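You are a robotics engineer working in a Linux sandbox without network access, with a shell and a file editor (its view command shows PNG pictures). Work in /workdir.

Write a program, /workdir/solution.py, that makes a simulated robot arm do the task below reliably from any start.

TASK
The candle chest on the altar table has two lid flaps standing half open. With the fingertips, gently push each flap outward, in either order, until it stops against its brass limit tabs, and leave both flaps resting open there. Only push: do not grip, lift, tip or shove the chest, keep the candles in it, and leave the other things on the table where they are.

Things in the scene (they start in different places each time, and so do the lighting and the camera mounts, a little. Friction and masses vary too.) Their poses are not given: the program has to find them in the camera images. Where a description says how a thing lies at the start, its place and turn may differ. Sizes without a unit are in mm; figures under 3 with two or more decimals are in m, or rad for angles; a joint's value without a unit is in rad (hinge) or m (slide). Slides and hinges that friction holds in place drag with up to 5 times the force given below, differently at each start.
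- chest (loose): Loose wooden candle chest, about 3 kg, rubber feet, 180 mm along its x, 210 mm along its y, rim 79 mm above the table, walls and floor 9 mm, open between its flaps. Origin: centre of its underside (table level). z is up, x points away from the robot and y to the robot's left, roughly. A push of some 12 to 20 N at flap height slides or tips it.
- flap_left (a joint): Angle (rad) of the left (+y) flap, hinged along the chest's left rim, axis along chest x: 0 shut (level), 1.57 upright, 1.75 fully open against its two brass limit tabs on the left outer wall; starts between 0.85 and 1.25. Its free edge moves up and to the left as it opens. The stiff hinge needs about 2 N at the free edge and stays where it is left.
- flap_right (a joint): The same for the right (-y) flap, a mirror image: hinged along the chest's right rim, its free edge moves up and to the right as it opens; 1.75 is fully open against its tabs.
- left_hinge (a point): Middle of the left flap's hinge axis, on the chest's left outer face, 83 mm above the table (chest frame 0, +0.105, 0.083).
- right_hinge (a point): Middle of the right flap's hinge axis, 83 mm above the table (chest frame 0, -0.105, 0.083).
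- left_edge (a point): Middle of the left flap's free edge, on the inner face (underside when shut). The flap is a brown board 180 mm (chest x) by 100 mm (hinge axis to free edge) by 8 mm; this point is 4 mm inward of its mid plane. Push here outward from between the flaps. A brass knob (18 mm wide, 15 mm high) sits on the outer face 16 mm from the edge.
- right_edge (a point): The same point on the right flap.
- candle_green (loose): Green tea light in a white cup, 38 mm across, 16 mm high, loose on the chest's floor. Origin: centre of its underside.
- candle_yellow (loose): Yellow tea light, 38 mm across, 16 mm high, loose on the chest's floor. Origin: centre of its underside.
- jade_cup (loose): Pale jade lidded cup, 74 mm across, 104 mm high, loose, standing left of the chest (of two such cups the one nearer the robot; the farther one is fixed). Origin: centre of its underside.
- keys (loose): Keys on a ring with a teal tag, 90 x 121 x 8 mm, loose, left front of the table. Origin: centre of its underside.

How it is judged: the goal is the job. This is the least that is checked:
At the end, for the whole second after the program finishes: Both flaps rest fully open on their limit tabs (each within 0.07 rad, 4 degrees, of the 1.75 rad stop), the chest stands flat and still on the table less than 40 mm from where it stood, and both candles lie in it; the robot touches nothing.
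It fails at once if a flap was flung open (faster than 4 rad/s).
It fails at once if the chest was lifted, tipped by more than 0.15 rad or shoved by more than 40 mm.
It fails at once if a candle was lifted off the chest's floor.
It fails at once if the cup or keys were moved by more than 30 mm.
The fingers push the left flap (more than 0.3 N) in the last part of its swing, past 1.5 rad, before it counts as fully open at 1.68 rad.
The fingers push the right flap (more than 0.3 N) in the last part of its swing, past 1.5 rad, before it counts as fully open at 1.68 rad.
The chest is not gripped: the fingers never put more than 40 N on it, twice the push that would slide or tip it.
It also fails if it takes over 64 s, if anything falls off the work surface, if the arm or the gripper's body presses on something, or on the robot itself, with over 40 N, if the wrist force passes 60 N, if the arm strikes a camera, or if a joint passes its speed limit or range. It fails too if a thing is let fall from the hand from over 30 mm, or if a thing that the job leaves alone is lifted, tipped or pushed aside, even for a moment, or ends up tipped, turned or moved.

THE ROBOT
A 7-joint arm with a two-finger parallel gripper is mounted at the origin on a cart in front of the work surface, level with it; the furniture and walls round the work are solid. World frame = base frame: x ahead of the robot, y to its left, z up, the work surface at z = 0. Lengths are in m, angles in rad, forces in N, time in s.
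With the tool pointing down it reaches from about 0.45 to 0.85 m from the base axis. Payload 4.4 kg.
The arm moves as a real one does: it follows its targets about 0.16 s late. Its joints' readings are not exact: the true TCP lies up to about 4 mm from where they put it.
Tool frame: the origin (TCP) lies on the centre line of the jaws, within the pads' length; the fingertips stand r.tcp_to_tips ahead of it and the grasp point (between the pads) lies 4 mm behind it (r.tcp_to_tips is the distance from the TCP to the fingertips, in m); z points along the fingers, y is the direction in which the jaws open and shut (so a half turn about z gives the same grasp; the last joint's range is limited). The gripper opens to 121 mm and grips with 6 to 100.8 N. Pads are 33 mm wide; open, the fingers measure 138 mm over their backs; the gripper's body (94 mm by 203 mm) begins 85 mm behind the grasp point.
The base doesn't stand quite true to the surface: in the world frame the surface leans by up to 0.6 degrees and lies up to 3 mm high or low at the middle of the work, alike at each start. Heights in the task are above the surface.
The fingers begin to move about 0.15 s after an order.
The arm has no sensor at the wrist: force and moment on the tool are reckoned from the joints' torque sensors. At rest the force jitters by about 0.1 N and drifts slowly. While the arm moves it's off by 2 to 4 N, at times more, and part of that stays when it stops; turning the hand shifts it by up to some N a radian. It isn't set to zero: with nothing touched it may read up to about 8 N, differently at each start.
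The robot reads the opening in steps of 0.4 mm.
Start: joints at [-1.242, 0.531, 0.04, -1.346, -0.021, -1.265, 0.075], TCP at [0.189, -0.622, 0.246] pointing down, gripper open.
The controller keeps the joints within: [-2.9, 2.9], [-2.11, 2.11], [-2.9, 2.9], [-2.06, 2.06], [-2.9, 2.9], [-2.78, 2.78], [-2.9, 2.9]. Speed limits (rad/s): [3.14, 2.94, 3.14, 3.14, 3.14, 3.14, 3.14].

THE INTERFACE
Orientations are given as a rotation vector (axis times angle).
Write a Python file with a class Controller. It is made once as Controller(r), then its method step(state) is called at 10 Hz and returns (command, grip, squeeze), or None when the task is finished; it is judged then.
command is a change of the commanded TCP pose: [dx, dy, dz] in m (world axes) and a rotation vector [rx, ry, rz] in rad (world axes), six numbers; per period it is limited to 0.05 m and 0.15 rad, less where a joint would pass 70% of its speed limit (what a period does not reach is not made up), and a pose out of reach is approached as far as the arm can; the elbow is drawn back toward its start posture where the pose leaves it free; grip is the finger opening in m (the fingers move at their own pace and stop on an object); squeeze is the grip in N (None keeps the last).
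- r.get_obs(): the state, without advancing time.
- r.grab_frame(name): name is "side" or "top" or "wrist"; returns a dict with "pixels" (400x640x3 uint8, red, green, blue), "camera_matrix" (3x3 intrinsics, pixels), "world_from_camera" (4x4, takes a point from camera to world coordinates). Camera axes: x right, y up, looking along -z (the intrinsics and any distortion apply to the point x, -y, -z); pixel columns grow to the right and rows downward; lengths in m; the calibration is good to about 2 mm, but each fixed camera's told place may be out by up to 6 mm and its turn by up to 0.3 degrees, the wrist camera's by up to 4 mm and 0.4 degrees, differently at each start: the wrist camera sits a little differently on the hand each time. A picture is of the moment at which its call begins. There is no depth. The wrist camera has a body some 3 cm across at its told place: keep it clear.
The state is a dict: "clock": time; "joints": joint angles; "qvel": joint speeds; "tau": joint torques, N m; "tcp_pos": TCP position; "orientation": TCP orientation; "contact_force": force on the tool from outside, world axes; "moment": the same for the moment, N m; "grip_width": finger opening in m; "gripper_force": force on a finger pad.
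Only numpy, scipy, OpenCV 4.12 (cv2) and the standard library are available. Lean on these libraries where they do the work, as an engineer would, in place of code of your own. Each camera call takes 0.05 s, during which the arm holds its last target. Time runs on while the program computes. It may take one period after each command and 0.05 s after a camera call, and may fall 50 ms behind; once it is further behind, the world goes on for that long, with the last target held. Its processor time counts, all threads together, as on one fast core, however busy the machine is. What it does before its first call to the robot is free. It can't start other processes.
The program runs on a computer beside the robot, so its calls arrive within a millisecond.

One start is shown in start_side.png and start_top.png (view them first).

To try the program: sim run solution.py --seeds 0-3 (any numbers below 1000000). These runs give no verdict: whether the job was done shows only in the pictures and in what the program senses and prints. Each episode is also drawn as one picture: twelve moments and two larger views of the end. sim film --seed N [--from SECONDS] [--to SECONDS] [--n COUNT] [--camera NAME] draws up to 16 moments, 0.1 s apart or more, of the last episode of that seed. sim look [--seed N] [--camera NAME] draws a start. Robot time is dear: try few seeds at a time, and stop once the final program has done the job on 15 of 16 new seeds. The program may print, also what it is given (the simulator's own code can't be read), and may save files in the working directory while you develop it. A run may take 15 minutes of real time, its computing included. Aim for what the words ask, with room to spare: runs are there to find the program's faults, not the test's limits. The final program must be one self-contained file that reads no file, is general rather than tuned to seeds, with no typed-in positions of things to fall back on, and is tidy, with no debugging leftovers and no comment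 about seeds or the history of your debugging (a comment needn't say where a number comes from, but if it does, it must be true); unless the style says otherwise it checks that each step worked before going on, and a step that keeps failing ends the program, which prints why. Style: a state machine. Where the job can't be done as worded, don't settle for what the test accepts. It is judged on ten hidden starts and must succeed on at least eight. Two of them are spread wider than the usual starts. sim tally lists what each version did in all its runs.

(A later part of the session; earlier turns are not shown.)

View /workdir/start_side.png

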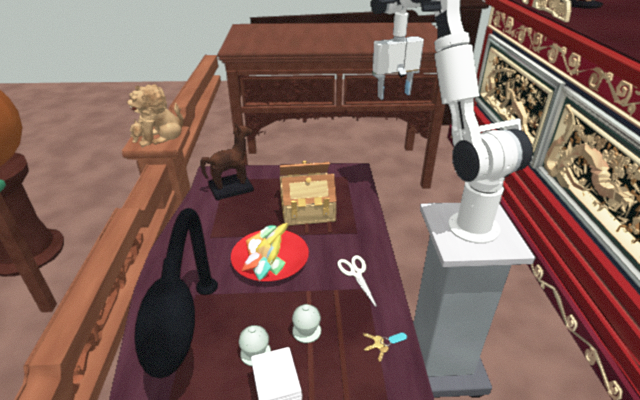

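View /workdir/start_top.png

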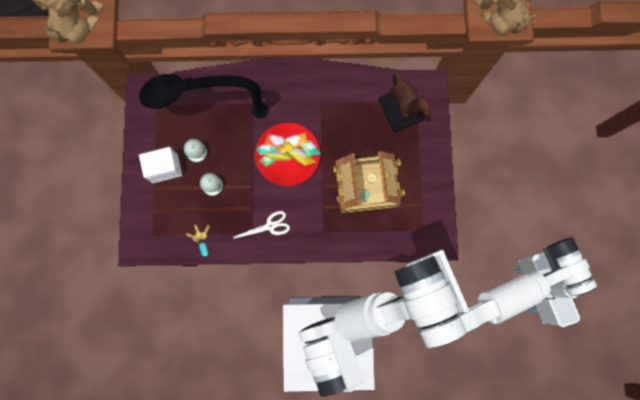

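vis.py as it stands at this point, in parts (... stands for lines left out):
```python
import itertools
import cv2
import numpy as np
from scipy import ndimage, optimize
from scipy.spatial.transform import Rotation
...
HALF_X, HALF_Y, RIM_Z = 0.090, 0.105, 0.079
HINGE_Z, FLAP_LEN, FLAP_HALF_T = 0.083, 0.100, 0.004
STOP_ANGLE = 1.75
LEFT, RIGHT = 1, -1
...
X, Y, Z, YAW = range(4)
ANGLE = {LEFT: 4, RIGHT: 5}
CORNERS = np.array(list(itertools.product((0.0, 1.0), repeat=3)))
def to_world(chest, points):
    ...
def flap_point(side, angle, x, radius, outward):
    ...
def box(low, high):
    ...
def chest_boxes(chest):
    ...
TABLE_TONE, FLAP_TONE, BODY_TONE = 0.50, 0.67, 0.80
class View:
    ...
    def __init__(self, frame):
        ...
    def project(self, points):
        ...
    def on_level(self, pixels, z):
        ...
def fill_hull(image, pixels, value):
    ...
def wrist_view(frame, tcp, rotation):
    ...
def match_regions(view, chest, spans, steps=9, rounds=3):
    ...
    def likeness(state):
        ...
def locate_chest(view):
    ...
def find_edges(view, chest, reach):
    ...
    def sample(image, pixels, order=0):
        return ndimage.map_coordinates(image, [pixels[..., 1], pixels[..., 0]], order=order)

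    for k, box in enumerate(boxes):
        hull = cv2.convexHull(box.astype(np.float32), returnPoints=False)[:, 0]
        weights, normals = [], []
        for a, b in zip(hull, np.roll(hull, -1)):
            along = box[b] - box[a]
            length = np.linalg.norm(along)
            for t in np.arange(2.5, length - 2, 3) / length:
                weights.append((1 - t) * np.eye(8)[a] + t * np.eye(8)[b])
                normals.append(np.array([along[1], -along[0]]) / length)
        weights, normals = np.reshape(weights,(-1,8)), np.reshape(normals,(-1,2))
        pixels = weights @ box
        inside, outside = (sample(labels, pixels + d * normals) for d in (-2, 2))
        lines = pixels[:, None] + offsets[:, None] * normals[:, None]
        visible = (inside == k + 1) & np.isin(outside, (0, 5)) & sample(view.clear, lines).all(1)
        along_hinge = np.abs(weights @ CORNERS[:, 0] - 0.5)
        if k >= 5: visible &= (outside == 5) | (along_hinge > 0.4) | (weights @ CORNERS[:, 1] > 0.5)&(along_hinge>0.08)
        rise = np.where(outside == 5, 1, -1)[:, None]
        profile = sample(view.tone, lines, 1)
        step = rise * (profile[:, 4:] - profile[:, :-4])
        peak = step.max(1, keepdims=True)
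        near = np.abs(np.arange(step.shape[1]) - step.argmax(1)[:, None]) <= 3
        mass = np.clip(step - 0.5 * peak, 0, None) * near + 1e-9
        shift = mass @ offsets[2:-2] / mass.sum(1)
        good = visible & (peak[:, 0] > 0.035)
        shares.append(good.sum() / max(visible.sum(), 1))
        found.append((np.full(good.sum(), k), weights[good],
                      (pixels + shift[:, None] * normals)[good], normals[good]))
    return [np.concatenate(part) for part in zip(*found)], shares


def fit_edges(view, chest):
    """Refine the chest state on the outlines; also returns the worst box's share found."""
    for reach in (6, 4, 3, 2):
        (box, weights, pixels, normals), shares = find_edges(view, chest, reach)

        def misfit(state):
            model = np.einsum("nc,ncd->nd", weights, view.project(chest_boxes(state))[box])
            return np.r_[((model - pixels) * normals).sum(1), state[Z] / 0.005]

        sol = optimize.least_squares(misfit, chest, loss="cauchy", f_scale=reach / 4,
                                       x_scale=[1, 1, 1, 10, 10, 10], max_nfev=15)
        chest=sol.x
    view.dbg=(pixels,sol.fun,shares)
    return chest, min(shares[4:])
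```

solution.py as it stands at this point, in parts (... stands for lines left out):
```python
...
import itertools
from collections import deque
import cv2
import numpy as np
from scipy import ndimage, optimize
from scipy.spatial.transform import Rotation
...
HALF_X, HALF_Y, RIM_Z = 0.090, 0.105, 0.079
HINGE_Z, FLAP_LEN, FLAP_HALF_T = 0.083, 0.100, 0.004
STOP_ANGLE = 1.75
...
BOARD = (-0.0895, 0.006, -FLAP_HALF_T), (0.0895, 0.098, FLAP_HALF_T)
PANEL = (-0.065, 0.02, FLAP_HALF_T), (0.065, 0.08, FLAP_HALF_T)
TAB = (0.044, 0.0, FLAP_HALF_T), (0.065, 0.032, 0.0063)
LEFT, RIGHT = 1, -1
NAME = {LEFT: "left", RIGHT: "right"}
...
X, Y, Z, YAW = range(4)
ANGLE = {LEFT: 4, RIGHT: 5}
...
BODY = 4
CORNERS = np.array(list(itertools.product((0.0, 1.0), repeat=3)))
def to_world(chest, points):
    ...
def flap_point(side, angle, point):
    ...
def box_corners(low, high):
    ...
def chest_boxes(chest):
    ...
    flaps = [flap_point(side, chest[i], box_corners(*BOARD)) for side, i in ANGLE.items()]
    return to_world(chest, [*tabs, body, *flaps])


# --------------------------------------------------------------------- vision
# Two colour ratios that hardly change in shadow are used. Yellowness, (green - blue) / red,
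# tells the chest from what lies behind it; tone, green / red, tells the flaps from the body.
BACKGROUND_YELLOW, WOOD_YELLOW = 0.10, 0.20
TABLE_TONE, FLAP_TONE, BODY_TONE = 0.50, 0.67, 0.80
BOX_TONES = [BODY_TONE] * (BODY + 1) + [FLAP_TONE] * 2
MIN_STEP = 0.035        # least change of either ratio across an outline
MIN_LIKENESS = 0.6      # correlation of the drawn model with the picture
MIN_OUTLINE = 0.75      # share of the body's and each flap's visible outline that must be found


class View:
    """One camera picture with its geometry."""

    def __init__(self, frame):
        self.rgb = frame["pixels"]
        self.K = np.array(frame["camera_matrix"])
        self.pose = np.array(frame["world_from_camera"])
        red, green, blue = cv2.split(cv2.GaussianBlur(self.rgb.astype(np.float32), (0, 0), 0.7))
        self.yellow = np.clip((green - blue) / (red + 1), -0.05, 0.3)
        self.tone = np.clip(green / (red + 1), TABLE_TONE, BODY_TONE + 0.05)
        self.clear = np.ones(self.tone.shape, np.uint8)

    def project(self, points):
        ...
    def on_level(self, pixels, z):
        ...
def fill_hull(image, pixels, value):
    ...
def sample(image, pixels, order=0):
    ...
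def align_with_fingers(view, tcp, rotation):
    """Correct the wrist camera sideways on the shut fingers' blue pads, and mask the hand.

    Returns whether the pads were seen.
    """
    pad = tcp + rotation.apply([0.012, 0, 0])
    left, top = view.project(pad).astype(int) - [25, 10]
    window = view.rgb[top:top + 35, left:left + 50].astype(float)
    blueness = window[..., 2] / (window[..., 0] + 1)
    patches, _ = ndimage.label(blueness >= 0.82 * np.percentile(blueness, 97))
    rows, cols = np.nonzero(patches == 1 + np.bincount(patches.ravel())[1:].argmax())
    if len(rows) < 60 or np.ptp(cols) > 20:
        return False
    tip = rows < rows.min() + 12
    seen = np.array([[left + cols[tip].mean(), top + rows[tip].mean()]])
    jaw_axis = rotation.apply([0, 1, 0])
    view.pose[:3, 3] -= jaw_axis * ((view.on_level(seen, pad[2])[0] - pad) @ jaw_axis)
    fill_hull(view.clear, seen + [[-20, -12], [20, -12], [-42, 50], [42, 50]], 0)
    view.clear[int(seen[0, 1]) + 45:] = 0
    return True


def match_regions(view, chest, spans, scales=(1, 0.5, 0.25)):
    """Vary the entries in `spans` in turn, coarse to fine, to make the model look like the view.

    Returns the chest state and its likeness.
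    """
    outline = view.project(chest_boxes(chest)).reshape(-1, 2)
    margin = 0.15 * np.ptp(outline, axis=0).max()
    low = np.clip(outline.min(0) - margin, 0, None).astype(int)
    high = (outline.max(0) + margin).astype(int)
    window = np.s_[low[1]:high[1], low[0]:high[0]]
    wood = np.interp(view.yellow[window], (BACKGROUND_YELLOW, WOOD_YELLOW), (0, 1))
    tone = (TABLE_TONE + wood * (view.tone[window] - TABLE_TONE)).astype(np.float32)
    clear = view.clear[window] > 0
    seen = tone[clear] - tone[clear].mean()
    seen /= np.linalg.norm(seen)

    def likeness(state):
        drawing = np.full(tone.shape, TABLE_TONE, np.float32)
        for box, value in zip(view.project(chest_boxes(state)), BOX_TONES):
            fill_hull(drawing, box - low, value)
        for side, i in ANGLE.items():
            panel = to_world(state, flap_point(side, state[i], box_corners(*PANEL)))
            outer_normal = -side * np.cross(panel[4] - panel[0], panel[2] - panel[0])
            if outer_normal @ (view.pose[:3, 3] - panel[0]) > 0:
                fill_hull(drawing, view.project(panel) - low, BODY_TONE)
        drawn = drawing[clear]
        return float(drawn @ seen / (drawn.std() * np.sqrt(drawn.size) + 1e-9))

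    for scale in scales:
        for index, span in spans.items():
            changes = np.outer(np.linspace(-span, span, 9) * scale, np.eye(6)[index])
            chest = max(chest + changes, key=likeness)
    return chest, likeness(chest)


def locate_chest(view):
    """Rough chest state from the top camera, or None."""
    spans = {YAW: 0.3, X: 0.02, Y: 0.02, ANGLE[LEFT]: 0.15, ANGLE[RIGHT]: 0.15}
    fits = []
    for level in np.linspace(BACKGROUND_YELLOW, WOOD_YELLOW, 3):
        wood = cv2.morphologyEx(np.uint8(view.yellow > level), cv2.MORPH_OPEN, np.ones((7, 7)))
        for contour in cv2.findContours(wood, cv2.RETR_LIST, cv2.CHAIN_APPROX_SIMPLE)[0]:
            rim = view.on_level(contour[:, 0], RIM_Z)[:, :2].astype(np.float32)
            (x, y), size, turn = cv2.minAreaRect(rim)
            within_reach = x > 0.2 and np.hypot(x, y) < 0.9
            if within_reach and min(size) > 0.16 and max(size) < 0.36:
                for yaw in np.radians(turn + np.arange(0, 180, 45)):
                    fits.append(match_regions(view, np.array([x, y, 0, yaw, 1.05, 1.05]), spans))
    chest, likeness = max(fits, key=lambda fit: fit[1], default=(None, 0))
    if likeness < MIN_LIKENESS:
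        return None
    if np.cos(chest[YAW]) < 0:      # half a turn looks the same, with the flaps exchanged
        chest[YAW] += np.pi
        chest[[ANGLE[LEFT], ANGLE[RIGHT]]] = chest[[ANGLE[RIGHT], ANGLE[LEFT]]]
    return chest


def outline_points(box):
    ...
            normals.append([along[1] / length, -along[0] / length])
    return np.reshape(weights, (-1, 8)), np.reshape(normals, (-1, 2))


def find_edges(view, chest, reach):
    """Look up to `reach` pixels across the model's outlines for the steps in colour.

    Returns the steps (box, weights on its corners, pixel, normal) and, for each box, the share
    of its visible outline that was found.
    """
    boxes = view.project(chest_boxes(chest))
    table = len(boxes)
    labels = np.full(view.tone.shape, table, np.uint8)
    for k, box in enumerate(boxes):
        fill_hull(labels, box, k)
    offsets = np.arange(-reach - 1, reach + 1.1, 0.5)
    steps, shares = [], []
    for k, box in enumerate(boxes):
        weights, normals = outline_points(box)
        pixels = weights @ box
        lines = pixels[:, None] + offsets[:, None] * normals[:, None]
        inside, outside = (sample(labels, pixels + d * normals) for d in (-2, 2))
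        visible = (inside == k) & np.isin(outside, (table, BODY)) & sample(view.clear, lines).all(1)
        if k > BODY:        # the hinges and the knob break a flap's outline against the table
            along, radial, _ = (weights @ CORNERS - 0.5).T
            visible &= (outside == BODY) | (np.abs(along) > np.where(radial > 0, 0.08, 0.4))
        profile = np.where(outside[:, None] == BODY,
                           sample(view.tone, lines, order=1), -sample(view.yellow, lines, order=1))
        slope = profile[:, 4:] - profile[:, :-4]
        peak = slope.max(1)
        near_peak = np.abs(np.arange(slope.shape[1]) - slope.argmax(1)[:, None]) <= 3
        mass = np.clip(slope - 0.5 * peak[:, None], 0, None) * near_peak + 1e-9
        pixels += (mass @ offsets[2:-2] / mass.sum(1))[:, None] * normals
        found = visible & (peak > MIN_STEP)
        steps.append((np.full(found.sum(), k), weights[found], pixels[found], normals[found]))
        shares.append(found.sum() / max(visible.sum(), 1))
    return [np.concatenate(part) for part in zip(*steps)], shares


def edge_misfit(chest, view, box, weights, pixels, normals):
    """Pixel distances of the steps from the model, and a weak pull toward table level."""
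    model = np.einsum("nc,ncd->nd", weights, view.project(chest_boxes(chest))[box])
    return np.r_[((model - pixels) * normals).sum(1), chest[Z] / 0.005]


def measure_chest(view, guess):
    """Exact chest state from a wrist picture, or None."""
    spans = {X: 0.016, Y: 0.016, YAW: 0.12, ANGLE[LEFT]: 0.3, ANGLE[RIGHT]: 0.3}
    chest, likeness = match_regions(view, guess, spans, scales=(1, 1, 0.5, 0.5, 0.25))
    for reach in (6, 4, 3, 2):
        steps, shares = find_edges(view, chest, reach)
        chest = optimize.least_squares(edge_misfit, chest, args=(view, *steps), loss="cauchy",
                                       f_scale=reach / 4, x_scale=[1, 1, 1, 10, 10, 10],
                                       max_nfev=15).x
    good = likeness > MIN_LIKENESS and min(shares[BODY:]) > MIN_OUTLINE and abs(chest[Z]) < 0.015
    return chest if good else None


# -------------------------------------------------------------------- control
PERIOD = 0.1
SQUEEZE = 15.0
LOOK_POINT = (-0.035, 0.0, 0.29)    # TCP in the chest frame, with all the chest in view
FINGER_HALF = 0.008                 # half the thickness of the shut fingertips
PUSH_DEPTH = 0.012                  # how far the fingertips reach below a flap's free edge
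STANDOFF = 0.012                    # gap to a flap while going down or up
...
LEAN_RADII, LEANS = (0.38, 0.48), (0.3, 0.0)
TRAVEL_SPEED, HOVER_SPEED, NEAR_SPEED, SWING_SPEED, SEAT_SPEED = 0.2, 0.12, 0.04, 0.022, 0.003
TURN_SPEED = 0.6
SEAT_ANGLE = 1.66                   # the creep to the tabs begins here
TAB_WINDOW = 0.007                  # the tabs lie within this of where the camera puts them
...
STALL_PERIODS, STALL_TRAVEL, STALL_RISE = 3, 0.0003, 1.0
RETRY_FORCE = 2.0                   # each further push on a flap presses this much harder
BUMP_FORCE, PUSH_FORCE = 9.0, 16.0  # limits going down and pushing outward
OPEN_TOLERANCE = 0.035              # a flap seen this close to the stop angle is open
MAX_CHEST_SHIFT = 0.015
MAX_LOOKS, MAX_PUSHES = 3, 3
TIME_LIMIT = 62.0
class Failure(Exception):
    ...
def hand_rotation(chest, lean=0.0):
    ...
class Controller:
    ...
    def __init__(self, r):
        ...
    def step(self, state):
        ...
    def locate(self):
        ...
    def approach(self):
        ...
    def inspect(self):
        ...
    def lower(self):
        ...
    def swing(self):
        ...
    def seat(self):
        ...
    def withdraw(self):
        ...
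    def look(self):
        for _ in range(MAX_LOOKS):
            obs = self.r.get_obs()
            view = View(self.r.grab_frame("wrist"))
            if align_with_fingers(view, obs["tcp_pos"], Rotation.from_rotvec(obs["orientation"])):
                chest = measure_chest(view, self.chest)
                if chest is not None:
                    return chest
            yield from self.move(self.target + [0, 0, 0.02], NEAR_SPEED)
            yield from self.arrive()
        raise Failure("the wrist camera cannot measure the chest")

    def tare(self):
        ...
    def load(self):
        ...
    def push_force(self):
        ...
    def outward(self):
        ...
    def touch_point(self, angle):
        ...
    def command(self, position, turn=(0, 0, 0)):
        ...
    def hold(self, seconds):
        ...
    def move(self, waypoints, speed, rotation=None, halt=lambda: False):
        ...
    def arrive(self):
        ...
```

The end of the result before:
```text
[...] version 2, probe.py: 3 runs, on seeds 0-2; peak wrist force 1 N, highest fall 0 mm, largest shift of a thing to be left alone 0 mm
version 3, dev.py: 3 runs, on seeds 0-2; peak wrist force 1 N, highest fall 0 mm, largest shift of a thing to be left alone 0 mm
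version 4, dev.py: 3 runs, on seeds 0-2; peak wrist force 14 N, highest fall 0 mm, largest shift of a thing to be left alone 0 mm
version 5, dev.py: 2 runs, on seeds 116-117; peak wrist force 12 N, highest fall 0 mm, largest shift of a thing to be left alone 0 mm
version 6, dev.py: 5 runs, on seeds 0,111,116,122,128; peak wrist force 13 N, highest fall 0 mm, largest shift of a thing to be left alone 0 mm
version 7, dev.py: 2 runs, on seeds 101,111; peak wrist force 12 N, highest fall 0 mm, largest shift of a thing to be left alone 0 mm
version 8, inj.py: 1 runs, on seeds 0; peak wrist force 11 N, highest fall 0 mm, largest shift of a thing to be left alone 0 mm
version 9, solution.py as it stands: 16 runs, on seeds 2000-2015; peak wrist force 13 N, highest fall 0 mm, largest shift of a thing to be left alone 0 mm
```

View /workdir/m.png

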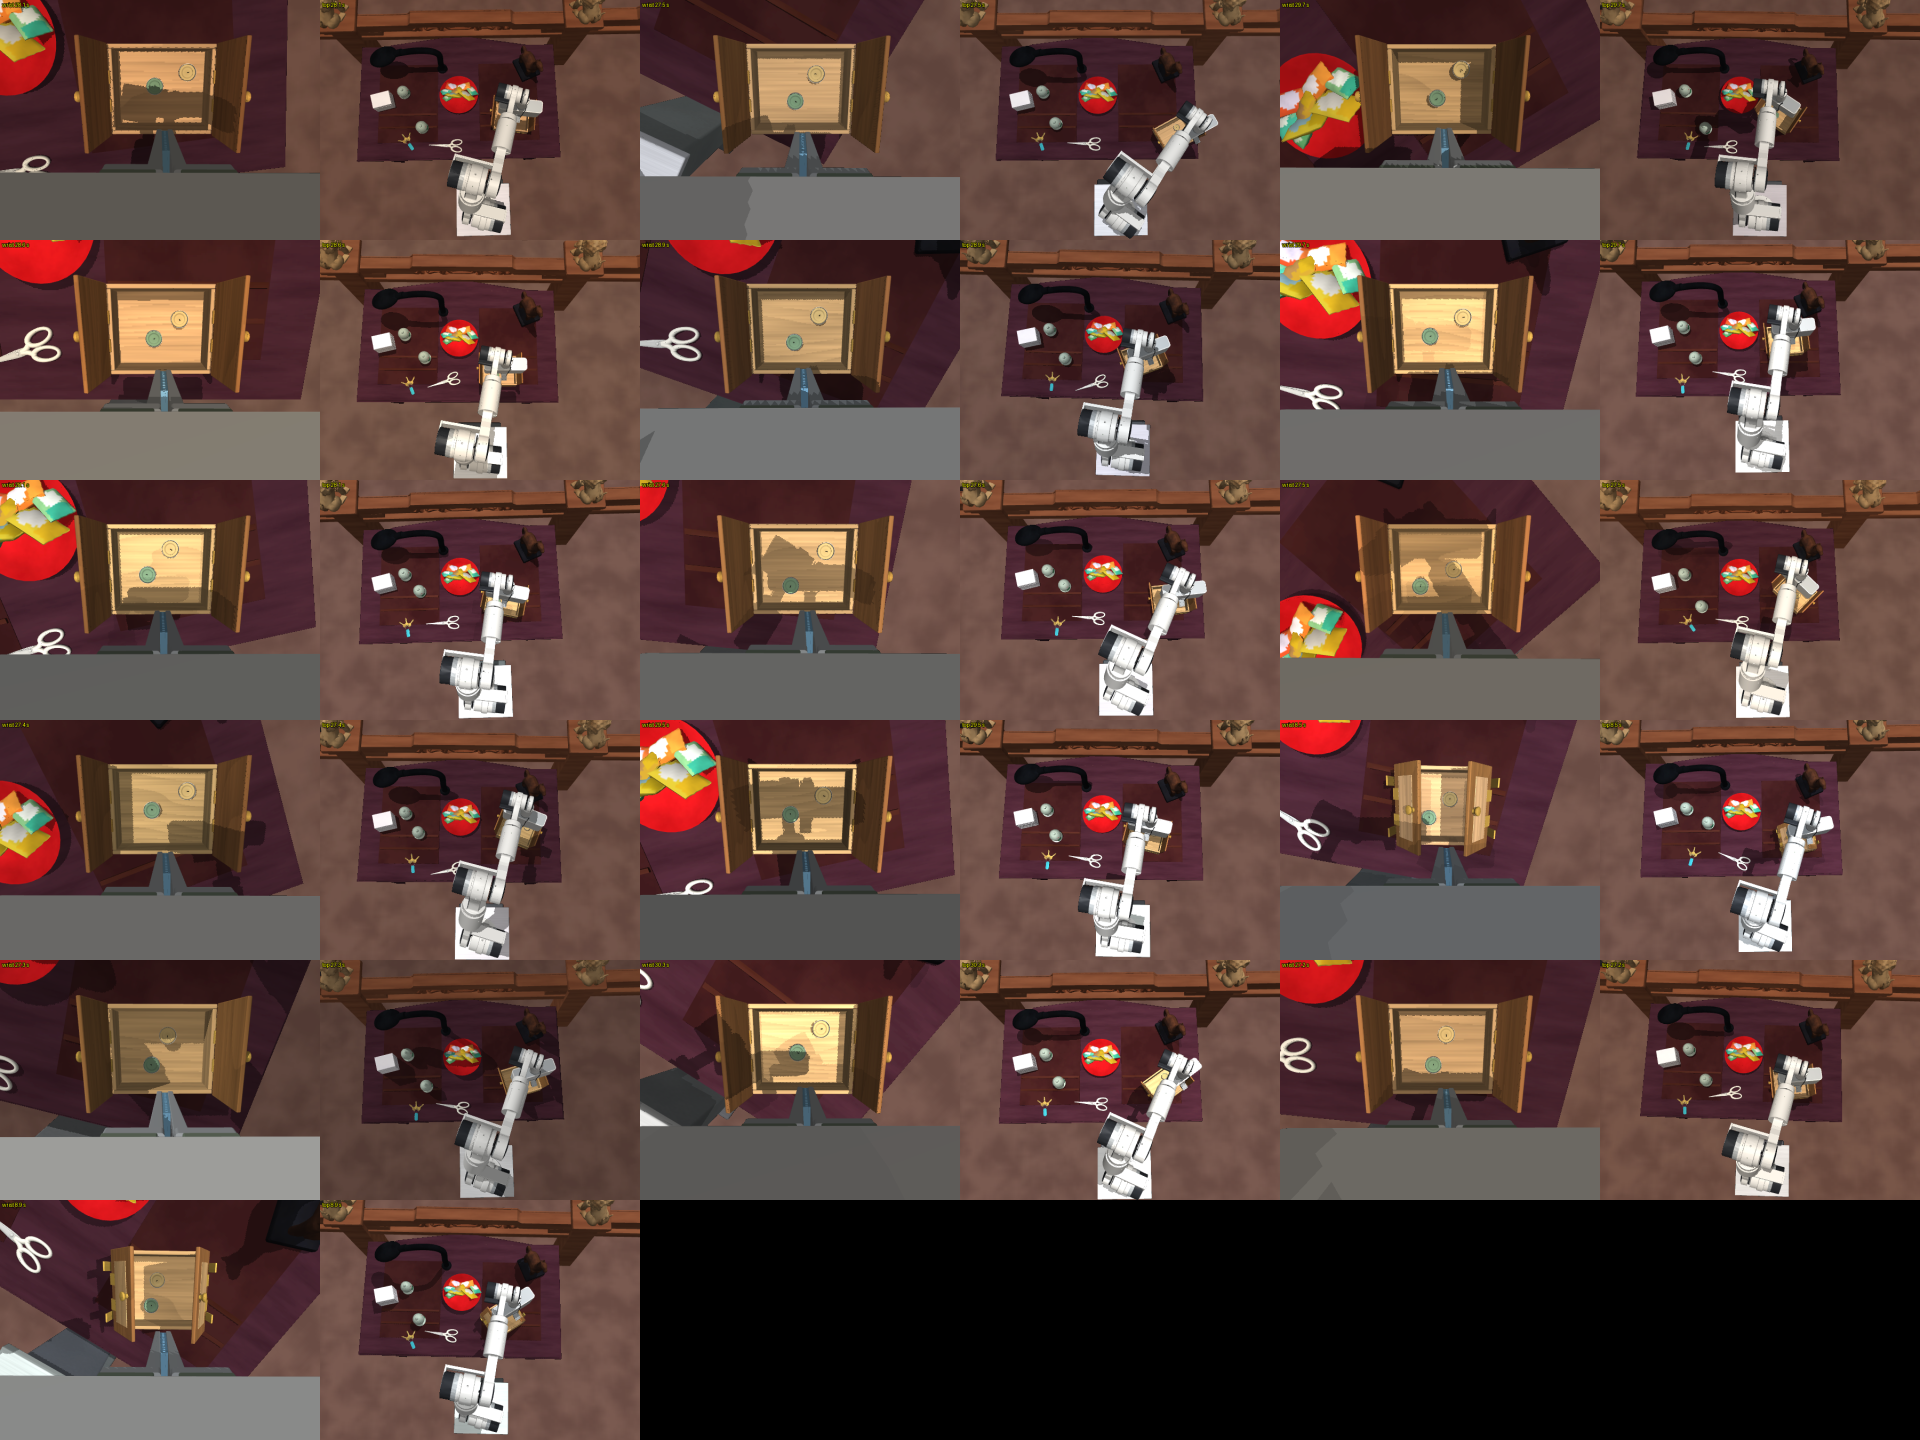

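```bash
cd /workdir; (sim run dev.py --seeds 2011 & sim run dev.py --seeds 2015 & wait) | grep data/; cat > dg.py <<'E'
from solution import *
import pickle,glob,os
np.set_printoptions(precision=3,suppress=True,linewidth=220)
T=[]
for f in sorted(glob.glob('data/r_*'),key=os.path.getmtime)[-2:]:
    fr,log=pickle.load(open(f,'rb')); c=locate_chest(View(fr[0][2])); print(f,c)
    for n,o,F in fr[1:4]:
        v=View(F); R=Rotation.from_rotvec(o['orientation']); u,w=v.project(o['tcp_pos']+R.apply([.012,0,0])).astype(int)
        ok=align_with_fingers(v,o['tcp_pos'],R); print(ok,measure_chest(v,c))
    x=v.rgb.astype(float); q=x[...,2]/(x[...,0]+1); print(q[w+10,u-25:u+25]); print(q[w-10:w+25,u])
    im=v.rgb[w-40:w+60,u-50:u+50,::-1].copy(); cv2.rectangle(im,(25,30),(75,65),(0,255,0)); T.append(cv2.resize(im,None,fx=6,fy=6,interpolation=0))
cv2.imwrite('m.png',np.hstack(T))
E
python3 dg.py
```

View /workdir/m.png

```text
    data/r_0.7835_-1.7098.pkl [ 0.542 -0.114  0.     0.583  1.031  1.172]
    data/r_-7.5458_1.5802.pkl [ 0.523 -0.2    0.     0.186  0.975  0.947]
data/r_0.7835_-1.7098.pkl [ 0.542 -0.114  0.     0.583  1.031  1.172]
True None
True None
True None
[0.588 0.564 0.543 0.547 0.621 0.87  0.951 0.952 0.952 0.957 0.963 0.968 0.968 0.973 0.973 0.974 0.995 1.139 1.31  1.341 1.364 1.15  1.281 1.281 1.185 1.368 1.392 1.338 1.084 0.977 0.973 0.973 0.963 0.962 0.962 0.968
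 0.968 0.973 0.973 0.963 0.855 0.622 0.555 0.543 0.536 0.54  0.533 0.54  0.522 0.537]
[0.535 0.556 0.597 0.591 0.58  0.574 0.554 0.735 1.161 1.318 1.322 1.317 1.349 1.351 1.361 1.381 1.381 1.388 1.389 1.369 1.368 1.409 1.42  1.43  1.411 1.429 1.406 1.436 1.437 1.453 1.435 1.433 1.47  1.429 1.38 ]
data/r_-7.5458_1.5802.pkl [ 0.523 -0.2    0.     0.186  0.975  0.947]
True None
True None
True None
[0.685 0.677 0.687 0.669 0.675 0.664 0.661 0.661 0.698 0.875 0.94  0.962 0.962 0.955 0.948 0.955 0.963 0.963 0.955 0.955 0.955 0.948 0.955 0.977 1.225 1.287 1.296 1.324 1.405 1.415 1.415 1.411 1.306 1.299 1.287 1.159
 0.962 0.956 0.955 0.948 0.948 0.949 0.948 0.962 0.955 0.963 0.962 0.955 0.963 0.947]
[0.768 1.158 1.192 1.202 1.22  1.229 1.214 1.214 1.237 1.237 1.237 1.237 1.23  1.259 1.273 1.273 1.284 1.275 1.284 1.294 1.287 1.29  1.29  1.302 1.308 1.29  1.297 1.297 1.3   1.3   1.313 1.307 1.37  1.469 1.522]
```

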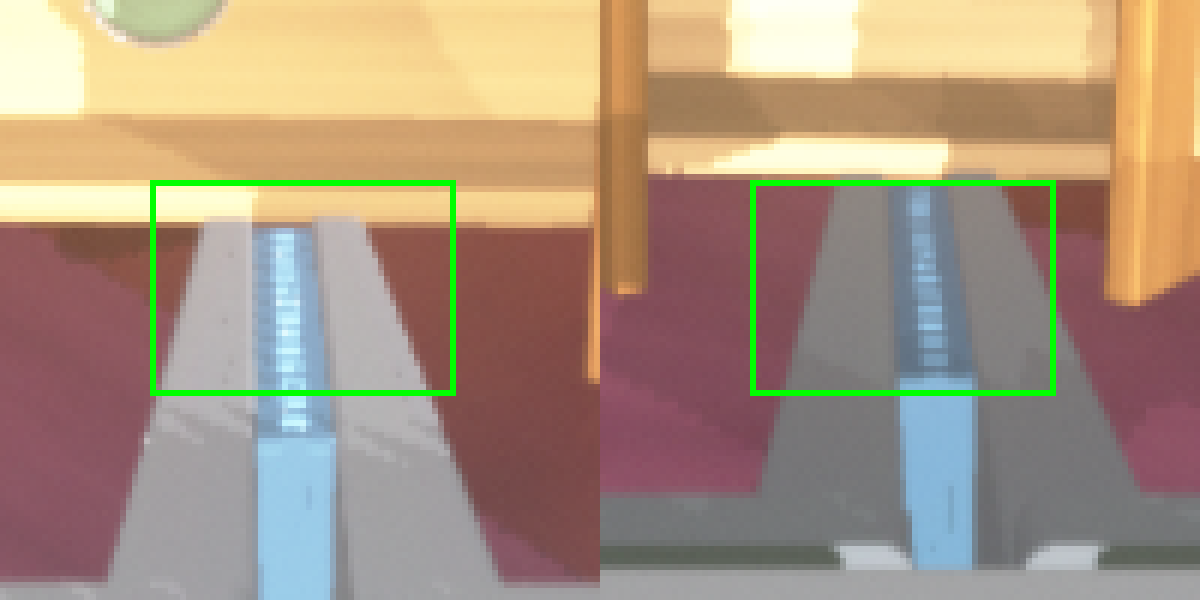

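```bash
cd /workdir; cat > dg.py <<'E'
from solution import *
import solution
import pickle,glob,os
solution.MIN_OUTLINE=0; solution.MIN_LIKENESS=0
np.set_printoptions(precision=3,suppress=True,linewidth=220)
T=[]
for f in sorted(glob.glob('data/r_*'),key=os.path.getmtime)[-2:]:
    fr,log=pickle.load(open(f,'rb')); c=locate_chest(View(fr[0][2])); print(f,c)
    n,o,F=fr[1]
    v=View(F); align_with_fingers(v,o['tcp_pos'],Rotation.from_rotvec(o['orientation'])); c=measure_chest(v,c)
    st,sh=find_edges(v,c,2); print(c,np.round(sh,2),match_regions(v,c,{})[1])
    S=2; up=lambda im:cv2.resize(im,None,fx=S,fy=S,interpolation=cv2.INTER_CUBIC)
    im=up(v.rgb[...,::-1])
    for p in st[2]: cv2.circle(im,tuple(np.round((p+.5)*S-.5).astype(int)),1,(0,255,0),-1)
    J=lambda a,l,h:up(cv2.applyColorMap(np.clip((a-l)/(h-l)*255,0,255).astype(np.uint8),cv2.COLORMAP_JET))
    x=v.rgb.astype(float)
    T.append(np.hstack([i[60:600,360:960] for i in (im,J(x[...,1]/(x[...,0]+1),.5,1),J(v.yellow,-.05,.3))]))
cv2.imwrite('m.png',np.vstack(T))
E
python3 dg.py
```

View /workdir/m.png

```text
data/r_0.7835_-1.7098.pkl [ 0.542 -0.114  0.     0.583  1.031  1.172]
[ 0.534 -0.115  0.003  0.569  0.975  1.158] [1.   1.   1.   1.   1.   0.67 0.99] 0.9379733295627004
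data/r_-7.5458_1.5802.pkl [ 0.523 -0.2    0.     0.186  0.975  0.947]
[ 0.526 -0.198 -0.001  0.165  0.9    0.933] [0.87 0.86 1.   1.   0.83 0.69 0.99] 0.8540318603735859
```

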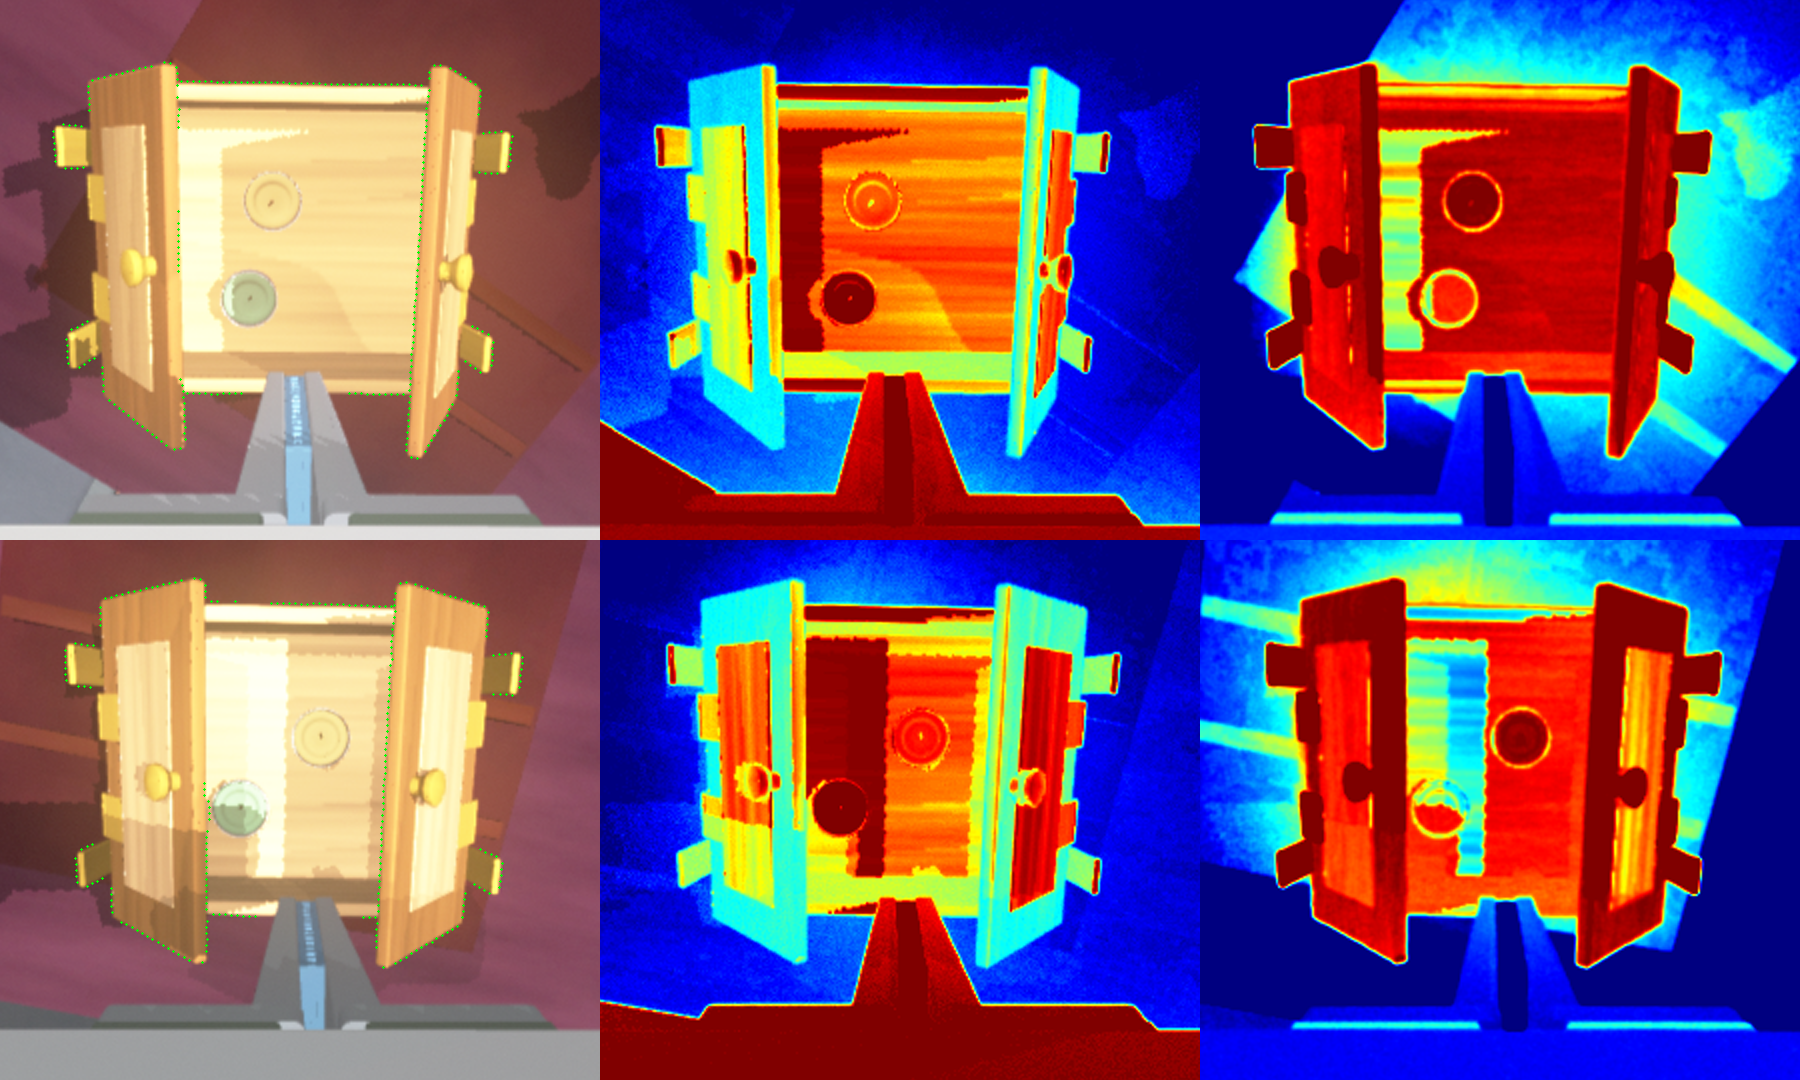

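```bash
cd /workdir; cp solution.py v9.py; python3 - <<'E'
s=open('solution.py').read()
def rep(a,b):
    global s
    assert a in s,a
    s=s.replace(a,b)
rep("""        self.tone = np.clip(green / (red + 1), TABLE_TONE, BODY_TONE + 0.05)
""","""        self.tone = np.clip(green / (red + 1), TABLE_TONE, 1.0)
        bleached = (red > 250) & (green > 240) & (blue < 245)       # wood in strong light
        self.wood = np.where(bleached, 1.0, np.interp(self.yellow, WOOD_YELLOW, (0, 1)))
""")
rep("BACKGROUND_YELLOW, WOOD_YELLOW = 0.10, 0.20","WOOD_YELLOW = (0.10, 0.20)      # from surely not the chest's wood to surely so")
rep("""    wood = np.interp(view.yellow[window], (BACKGROUND_YELLOW, WOOD_YELLOW), (0, 1))
    tone = (TABLE_TONE + wood * (view.tone[window] - TABLE_TONE)).astype(np.float32)
""","""    tone = np.minimum(view.tone[window], BODY_TONE + 0.05)
    tone = (TABLE_TONE + view.wood[window] * (tone - TABLE_TONE)).astype(np.float32)
""")
rep("""    for level in np.linspace(BACKGROUND_YELLOW, WOOD_YELLOW, 3):
        wood = cv2.morphologyEx(np.uint8(view.yellow > level),""","""    for level in (0.05, 0.5, 0.95):
        wood = cv2.morphologyEx(np.uint8(view.wood > level),""")
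rep("""        profile = np.where(outside[:, None] == BODY,
                           sample(view.tone, lines, order=1), -sample(view.yellow, lines, order=1))
""","""        tone, yellow = sample(view.tone, lines, order=1), sample(view.yellow, lines, order=1)
        # Either mix rises outward, also where the wood is bleached or the table glares.
        profile = np.where(outside[:, None] == BODY, tone - yellow / 2, -yellow - tone / 2)
""")
rep("least change of either ratio across an outline","least change of colour across an outline")
rep("- [25, 10]","- [25, 18]"); rep("top:top + 35","top:top + 42")
rep("MIN_OUTLINE = 0.75 ","MIN_OUTLINE = 0.7  ")
rep("self.target + [0, 0, 0.02], NEAR_SPEED","self.target + [0, 0, 0.04], HOVER_SPEED")
open('solution.py','w').write(s)
E
cat > st.py <<'E'
import os; os.environ['OMP_NUM_THREADS']=os.environ['OPENBLAS_NUM_THREADS']='1'
from solution import *
import v9,pickle,glob,sys
from multiprocessing import Pool
cv2.setNumThreads(0)
np.set_printoptions(precision=4, suppress=True,linewidth=200)
G=[(1,1,1),(1.2,1.2,1.2),(1.4,1.4,1.4),(.55,.55,.55),(1.06,1,.92),(.94,1,1.08)]
def alt(F,g): return dict(F,pixels=np.clip(F['pixels']*np.array(g),0,255).astype(np.uint8))
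def wrist(f):
    rng=np.random.default_rng(0); out=[]
    fr,log=pickle.load(open(f,'rb')); c=locate_chest(View(fr[0][2]))
    for n,o,F in [x for x in fr if x[0]=='wrist'][:3]:
        for side,i in ANGLE.items():
            if any(l['name']=='seat' and l['clock']<o['clock'] and l['side']==side for l in log) : c[i]=1.7
            elif any(l['name']=='swing' and l['clock']<o['clock'] and l['side']==side for l in log) : c[i]=1.7
        s=''
        for g in G:
            v=View(alt(F,g)); ok=align_with_fingers(v,o['tcp_pos'],Rotation.from_rotvec(o['orientation']))
            if g==G[0]: c=measure_chest(v,c); s+=str(c[4:])+' '
            d=measure_chest(v,c+rng.uniform(-1,1,6)*[.012,.012,0,.05,.12,.12]) if ok else None
            s+=' NOPAD' if not ok else ' NONE' if d is None else ' | %.2f %.1fmm %.3f'%(min(find_edges(v,d,2)[1][4:]),1e3*abs(d-c)[:3].max(),abs(d-c)[3:].max())
        out.append(s)
    return f+'\n'+'\n'.join(out)
f0=pickle.load(open(glob.glob('data/p0*')[0],'rb'))['top']
def top(p):
    F=dict(f0,pixels=cv2.imread(p)[...,::-1].copy()); c=v9.locate_chest(v9.View(F)); bad=[]
    for g in G:
        d=locate_chest(View(alt(F,g)))
        if d is None or abs(d-c)[:2].max()>.008 or abs(np.sin(d[3]-c[3]))>.06 or abs(d-c)[4:].max()>.2: bad.append((g,None if d is None else d-c))
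    return p,bad
with Pool(4) as P:
    for r in P.map(wrist,sorted(glob.glob('data/r_*'),key=os.path.getmtime)): print(r)
    for p,b in P.map(top,sorted(glob.glob('looks/*'))):
        if b: print(p,b)
E
time python3 st.py
```

```text
data/r_0.5238_-0.1904.pkl
[1.2221 1.1483]  | 1.00 0.0mm 0.000 | 1.00 0.5mm 0.001 | 0.97 0.8mm 0.005 | 1.00 0.0mm 0.000 | 1.00 0.1mm 0.001 | 1.00 0.1mm 0.001
[1.7484 1.1473]  | 1.00 0.0mm 0.000 | 1.00 0.2mm 0.001 | 1.00 0.6mm 0.004 | 1.00 0.0mm 0.000 | 1.00 0.3mm 0.001 | 1.00 0.2mm 0.001
[1.7482 1.7691]  | 0.98 0.0mm 0.000 | 0.98 0.1mm 0.001 | 0.99 0.6mm 0.004 | 0.99 0.1mm 0.000 | 0.99 0.3mm 0.001 | 0.99 0.2mm 0.001
data/r_0.5880_-0.1662.pkl
[0.9613 1.2212]  | 0.99 0.0mm 0.000 | 1.00 0.0mm 0.001 NONE | 1.00 0.1mm 0.000 | 1.00 0.1mm 0.000 | 0.99 0.1mm 0.000
[1.7444 1.219 ]  | 1.00 0.0mm 0.000 | 1.00 0.1mm 0.000 | 0.98 0.5mm 0.004 | 1.00 0.1mm 0.000 | 1.00 0.3mm 0.002 | 1.00 0.2mm 0.001
[1.7448 1.7602]  | 1.00 0.0mm 0.000 | 1.00 0.1mm 0.001 | 1.00 0.0mm 0.001 | 1.00 0.1mm 0.000 | 1.00 0.1mm 0.001 | 1.00 0.0mm 0.001
data/r_0.5738_-0.2297.pkl
[1.0733 1.0126]  | 0.99 0.0mm 0.000 | 0.99 0.3mm 0.002 | 0.93 0.3mm 0.004 | 0.99 0.0mm 0.000 | 0.99 0.3mm 0.001 | 0.99 0.0mm 0.000
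[1.7378 1.0092]  | 1.00 0.0mm 0.000 | 0.94 3.2mm 0.052 | 0.95 3.1mm 0.049 | 1.00 0.1mm 0.000 | 1.00 0.2mm 0.001 | 1.00 0.1mm 0.000
[1.7388 1.7292]  | 1.00 0.0mm 0.000 | 1.00 0.1mm 0.001 | 1.00 0.2mm 0.001 | 1.00 0.0mm 0.000 | 1.00 0.1mm 0.002 | 1.00 0.1mm 0.001
data/r_-2.7592_2.6423.pkl
[0.8759 0.8565]  | 1.00 0.0mm 0.000 | 1.00 0.0mm 0.002 | 1.00 0.1mm 0.003 | 1.00 0.0mm 0.000 | 1.00 0.4mm 0.002 | 1.00 0.4mm 0.004
[0.8755 0.8559]  | 1.00 0.0mm 0.000 | 1.00 0.0mm 0.002 | 1.00 0.1mm 0.004 | 1.00 0.0mm 0.000 | 1.00 0.4mm 0.002 | 1.00 0.3mm 0.002
[0.8761 0.8551]  | 1.00 0.0mm 0.000 | 1.00 0.1mm 0.002 | 1.00 0.1mm 0.004 | 1.00 0.0mm 0.000 | 1.00 0.4mm 0.002 | 1.00 0.3mm 0.003
data/r_0.5236_-0.3397.pkl
[0.8602 1.0285]  | 1.00 0.0mm 0.000 | 0.90 1.1mm 0.079 NONE | 1.00 0.0mm 0.000 | 0.99 0.4mm 0.002 | 1.00 0.4mm 0.002
[1.7524 1.0217]  | 1.00 0.0mm 0.000 | 1.00 0.0mm 0.001 | 1.00 0.1mm 0.005 | 1.00 0.0mm 0.000 | 1.00 0.1mm 0.002 | 1.00 0.2mm 0.001
[1.7536 1.7526]  | 1.00 0.0mm 0.000 | 1.00 0.1mm 0.001 | 1.00 0.7mm 0.007 | 1.00 0.0mm 0.000 | 1.00 0.2mm 0.001 | 1.00 0.4mm 0.002
data/r_0.6253_-0.2153.pkl
[0.9469 1.1927]  | 0.99 0.0mm 0.000 | 0.99 0.1mm 0.002 | 1.00 0.4mm 0.008 | 0.99 0.0mm 0.000 | 0.99 0.4mm 0.001 | 0.99 0.2mm 0.000
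[1.7951 1.1473]  | 0.95 0.0mm 0.000 | 0.99 0.3mm 0.002 | 0.99 0.5mm 0.008 | 0.95 0.1mm 0.000 | 0.99 0.4mm 0.001 | 0.94 0.3mm 0.002
[1.7411 1.7625]  | 1.00 0.0mm 0.000 | 1.00 0.2mm 0.001 | 1.00 0.2mm 0.002 | 1.00 0.1mm 0.000 | 1.00 0.1mm 0.002 | 1.00 0.1mm 0.002
data/r_0.6356_-0.1105.pkl
[0.9495 0.8826]  | 0.99 0.0mm 0.000 | 1.00 0.1mm 0.000 | 0.89 0.3mm 0.001 | 1.00 0.1mm 0.001 | 1.00 0.3mm 0.001 | 1.00 0.1mm 0.001
[1.7372 0.8801]  | 0.96 0.0mm 0.000 | 0.98 0.1mm 0.000 | 0.92 0.0mm 0.001 | 0.96 0.0mm 0.000 NONE | 0.97 0.2mm 0.001
[1.7368 1.7689]  NONE | 0.98 0.1mm 0.001 | 0.98 0.4mm 0.005 NONE NONE | 0.96 0.1mm 0.001
data/r_0.5073_-0.0061.pkl
[0.8796 0.8516]  | 1.00 0.0mm 0.000 | 1.00 0.1mm 0.002 | 0.80 0.3mm 0.088 | 1.00 0.0mm 0.000 | 1.00 0.3mm 0.003 | 1.00 0.2mm 0.002
[1.751  0.8475]  | 1.00 0.0mm 0.000 | 1.00 0.2mm 0.004 | 1.00 0.1mm 0.004 | 1.00 0.0mm 0.000 | 0.91 0.1mm 0.002 | 1.00 0.0mm 0.001
[1.7416 1.7611]  | 1.00 0.0mm 0.000 | 1.00 0.2mm 0.002 | 1.00 0.4mm 0.007 | 1.00 0.0mm 0.000 | 0.94 0.0mm 0.002 | 1.00 0.2mm 0.002
data/r_0.4088_-0.2522.pkl
[1.2003 1.2293]  | 1.00 0.0mm 0.000 NONE | 0.71 3.5mm 0.050 | 1.00 0.0mm 0.000 | 0.91 0.2mm 0.004 | 1.00 0.7mm 0.002
[1.7623 1.2171]  | 1.00 0.0mm 0.000 | 1.00 0.5mm 0.004 NONE | 1.00 0.1mm 0.000 | 0.88 0.5mm 0.006 | 1.00 0.3mm 0.002
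[1.7596 1.7675]  | 1.00 0.0mm 0.000 | 0.99 0.2mm 0.004 | 0.99 1.3mm 0.009 | 0.99 0.0mm 0.000 | 0.87 0.2mm 0.004 | 1.00 0.1mm 0.001
data/r_0.4853_-0.1774.pkl
[1.1773 1.1779]  | 1.00 0.0mm 0.000 | 1.00 0.3mm 0.001 | 0.99 0.6mm 0.005 | 1.00 0.0mm 0.000 | 1.00 0.1mm 0.001 | 1.00 0.1mm 0.001
[1.7464 1.1772]  | 1.00 0.0mm 0.000 | 1.00 0.1mm 0.000 | 1.00 0.4mm 0.002 | 1.00 0.0mm 0.000 | 0.99 0.2mm 0.002 | 1.00 0.1mm 0.001
[1.7467 1.7635]  | 1.00 0.0mm 0.000 | 1.00 0.1mm 0.000 | 1.00 0.3mm 0.003 | 1.00 0.0mm 0.000 | 0.99 0.1mm 0.001 | 1.00 0.1mm 0.001
data/r_0.5739_-0.2297.pkl
[1.0736 1.0125]  | 0.98 0.0mm 0.000 | 0.98 0.2mm 0.002 | 0.97 0.1mm 0.005 | 0.98 0.0mm 0.000 | 1.00 0.3mm 0.001 | 0.98 0.0mm 0.000
[1.6323 1.01  ]  | 1.00 0.0mm 0.000 | 1.00 0.1mm 0.001 | 0.98 0.1mm 0.002 | 1.00 0.1mm 0.000 | 1.00 0.2mm 0.001 | 1.00 0.1mm 0.000
[1.632  1.6101]  | 1.00 0.0mm 0.000 | 1.00 0.0mm 0.002 | 1.00 0.1mm 0.002 | 1.00 0.0mm 0.000 | 1.00 0.1mm 0.002 | 1.00 0.0mm 0.001
data/r_0.7835_-1.7098.pkl
[0.9749 1.1599]  | 0.98 0.0mm 0.000 NONE NONE NONE | 0.95 0.3mm 0.001 NONE
[0.9739 1.1598]  | 0.99 0.0mm 0.000 NONE NONE NONE | 0.95 0.4mm 0.000 NONE
[0.9734 1.1593]  | 0.98 0.0mm 0.000 NONE NONE NONE | 0.94 0.3mm 0.000 NONE
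data/r_-7.5458_1.5802.pkl
[0.8991 0.9348]  | 0.99 0.0mm 0.000 NONE NONE | 0.99 0.1mm 0.000 | 0.97 0.1mm 0.001 NONE
[0.898  0.9339]  | 0.99 0.0mm 0.000 NONE NONE NONE | 0.98 0.1mm 0.002 NONE
[0.8968 0.9325]  | 0.99 0.0mm 0.000 NONE NONE NONE | 0.98 0.1mm 0.002 NONE

real	4m14.254s
user	15m10.397s
sys	0m4.831s
```

```bash
cd /workdir; python3 - <<'E'
s=open('solution.py').read()
def rep(a,b):
    global s
    assert a in s,a
    s=s.replace(a,b)
rep("""        bleached = (red > 250) & (green > 240) & (blue < 245)       # wood in strong light
        self.wood = np.where(bleached, 1.0, np.interp(self.yellow, WOOD_YELLOW, (0, 1)))
""","""        bleached = (red > 250) & (green > 240)      # probably wood in strong light
        self.wood = np.maximum(0.9 * bleached, np.interp(self.yellow, WOOD_YELLOW, (0, 1)))
""")
rep("""    Returns the steps (box, weights on its corners, pixel, normal) and, for each box, the share
    of its visible outline that was found.
""","""    Returns the steps (box, weights on its corners, pixel, normal) and, for each box, how many
    points of its outline have a step within a pixel and how many are visible.
""")
rep("steps, shares = [], []","steps, counts = [], []")
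rep("""        pixels += (mass @ offsets[2:-2] / mass.sum(1))[:, None] * normals
""","""        shift = mass @ offsets[2:-2] / mass.sum(1)
        pixels += shift[:, None] * normals
""")
rep("shares.append(found.sum() / max(visible.sum(), 1))","counts.append((np.sum(found & (np.abs(shift) < 1)), visible.sum()))")
rep("for part in zip(*steps)], shares","for part in zip(*steps)], np.transpose(counts)")
a=s.index("def measure_chest"); b=s.index("# -------------------------------------------------------------------- control")
s=s[:a]+'''def fit_edges(view, chest):
    """Returns the refined chest state, the share of outline it explains, and if it is sound."""
    for reach in (6, 4, 3, 2):
        steps, _ = find_edges(view, chest, reach)
        chest = optimize.least_squares(edge_misfit, chest, args=(view, *steps), loss="cauchy",
                                       f_scale=reach / 4, x_scale=[1, 1, 1, 10, 10, 10],
                                       max_nfev=15).x
    _, (agreeing, visible) = find_edges(view, chest, 2)
    sound = np.all(agreeing[BODY:] > MIN_OUTLINE * visible[BODY:]) and abs(chest[Z]) < 0.015
    return chest, agreeing.sum() / max(visible.sum(), 1), sound


def measure_chest(view, guess):
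    """Exact chest state from a wrist picture, or None."""
    spans = {X: 0.016, Y: 0.016, YAW: 0.12, ANGLE[LEFT]: 0.3, ANGLE[RIGHT]: 0.3}
    rough, _ = match_regions(view, guess, spans, scales=(1, 1, 0.5, 0.5, 0.25))
    # Shifting the chest sideways under fixed flap edges, or turning one flap until its near
    # corner stands for its far one, changes the picture little: start from these as well.
    sideways = np.r_[to_world(rough, [0, 0.005, 0]) - rough[:3], 0, -0.06, 0.06]
    changes = [sideways, 0.07 * np.eye(6)[ANGLE[LEFT]], 0.07 * np.eye(6)[ANGLE[RIGHT]]]
    starts = [guess, rough] + [rough + sign * change for change in changes for sign in (1, -1)]
    chest, _, sound = max((fit_edges(view, start) for start in starts), key=lambda fit: fit[1])
    return chest if sound else None


'''+s[b:]
rep("""    # Shifting the chest sideways under fixed flap edges, or turning one flap until its near
    # corner stands for its far one, changes the picture little: start from these as well.
""","""    # The fit can settle on a neighbouring outline, so it is also started with the chest shifted
    # sideways under its flap edges and with either flap turned a little.
""")
rep("share of the body's and each flap's visible outline that must be found","share of the body's and each flap's visible outline that must agree")
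open('solution.py','w').write(s)
t=open('st.py').read()
t=t.replace("min(find_edges(v,d,2)[1][4:])","min(np.divide(*find_edges(v,d,2)[1][:,4:]))").replace("sorted(glob.glob('looks/*'))","sorted(glob.glob('looks/*'))[8:24]")
open('st.py','w').write(t)
E
time python3 st.py
```

```text
multiprocessing.pool.RemoteTraceback: 
"""
Traceback (most recent call last):
  File "/workdir/st.py", line 19, in wrist
    if g==G[0]: c=measure_chest(v,c); s+=str(c[4:])+' '
                                             ~^^^^
TypeError: 'NoneType' object is not subscriptable
"""

The above exception was the direct cause of the following exception:

Traceback (most recent call last):
  File "/workdir/st.py", line 32, in <module>
    for r in P.map(wrist,sorted(glob.glob('data/r_*'),key=os.path.getmtime)): print(r)
             ~~~~~^^^^^^^^^^^^^^^^^^^^^^^^^^^^^^^^^^^^^^^^^^^^^^^^^^^^^^^^^^
TypeError: 'NoneType' object is not subscriptable

real	2m36.317s
user	9m22.165s
sys	0m2.711s
```

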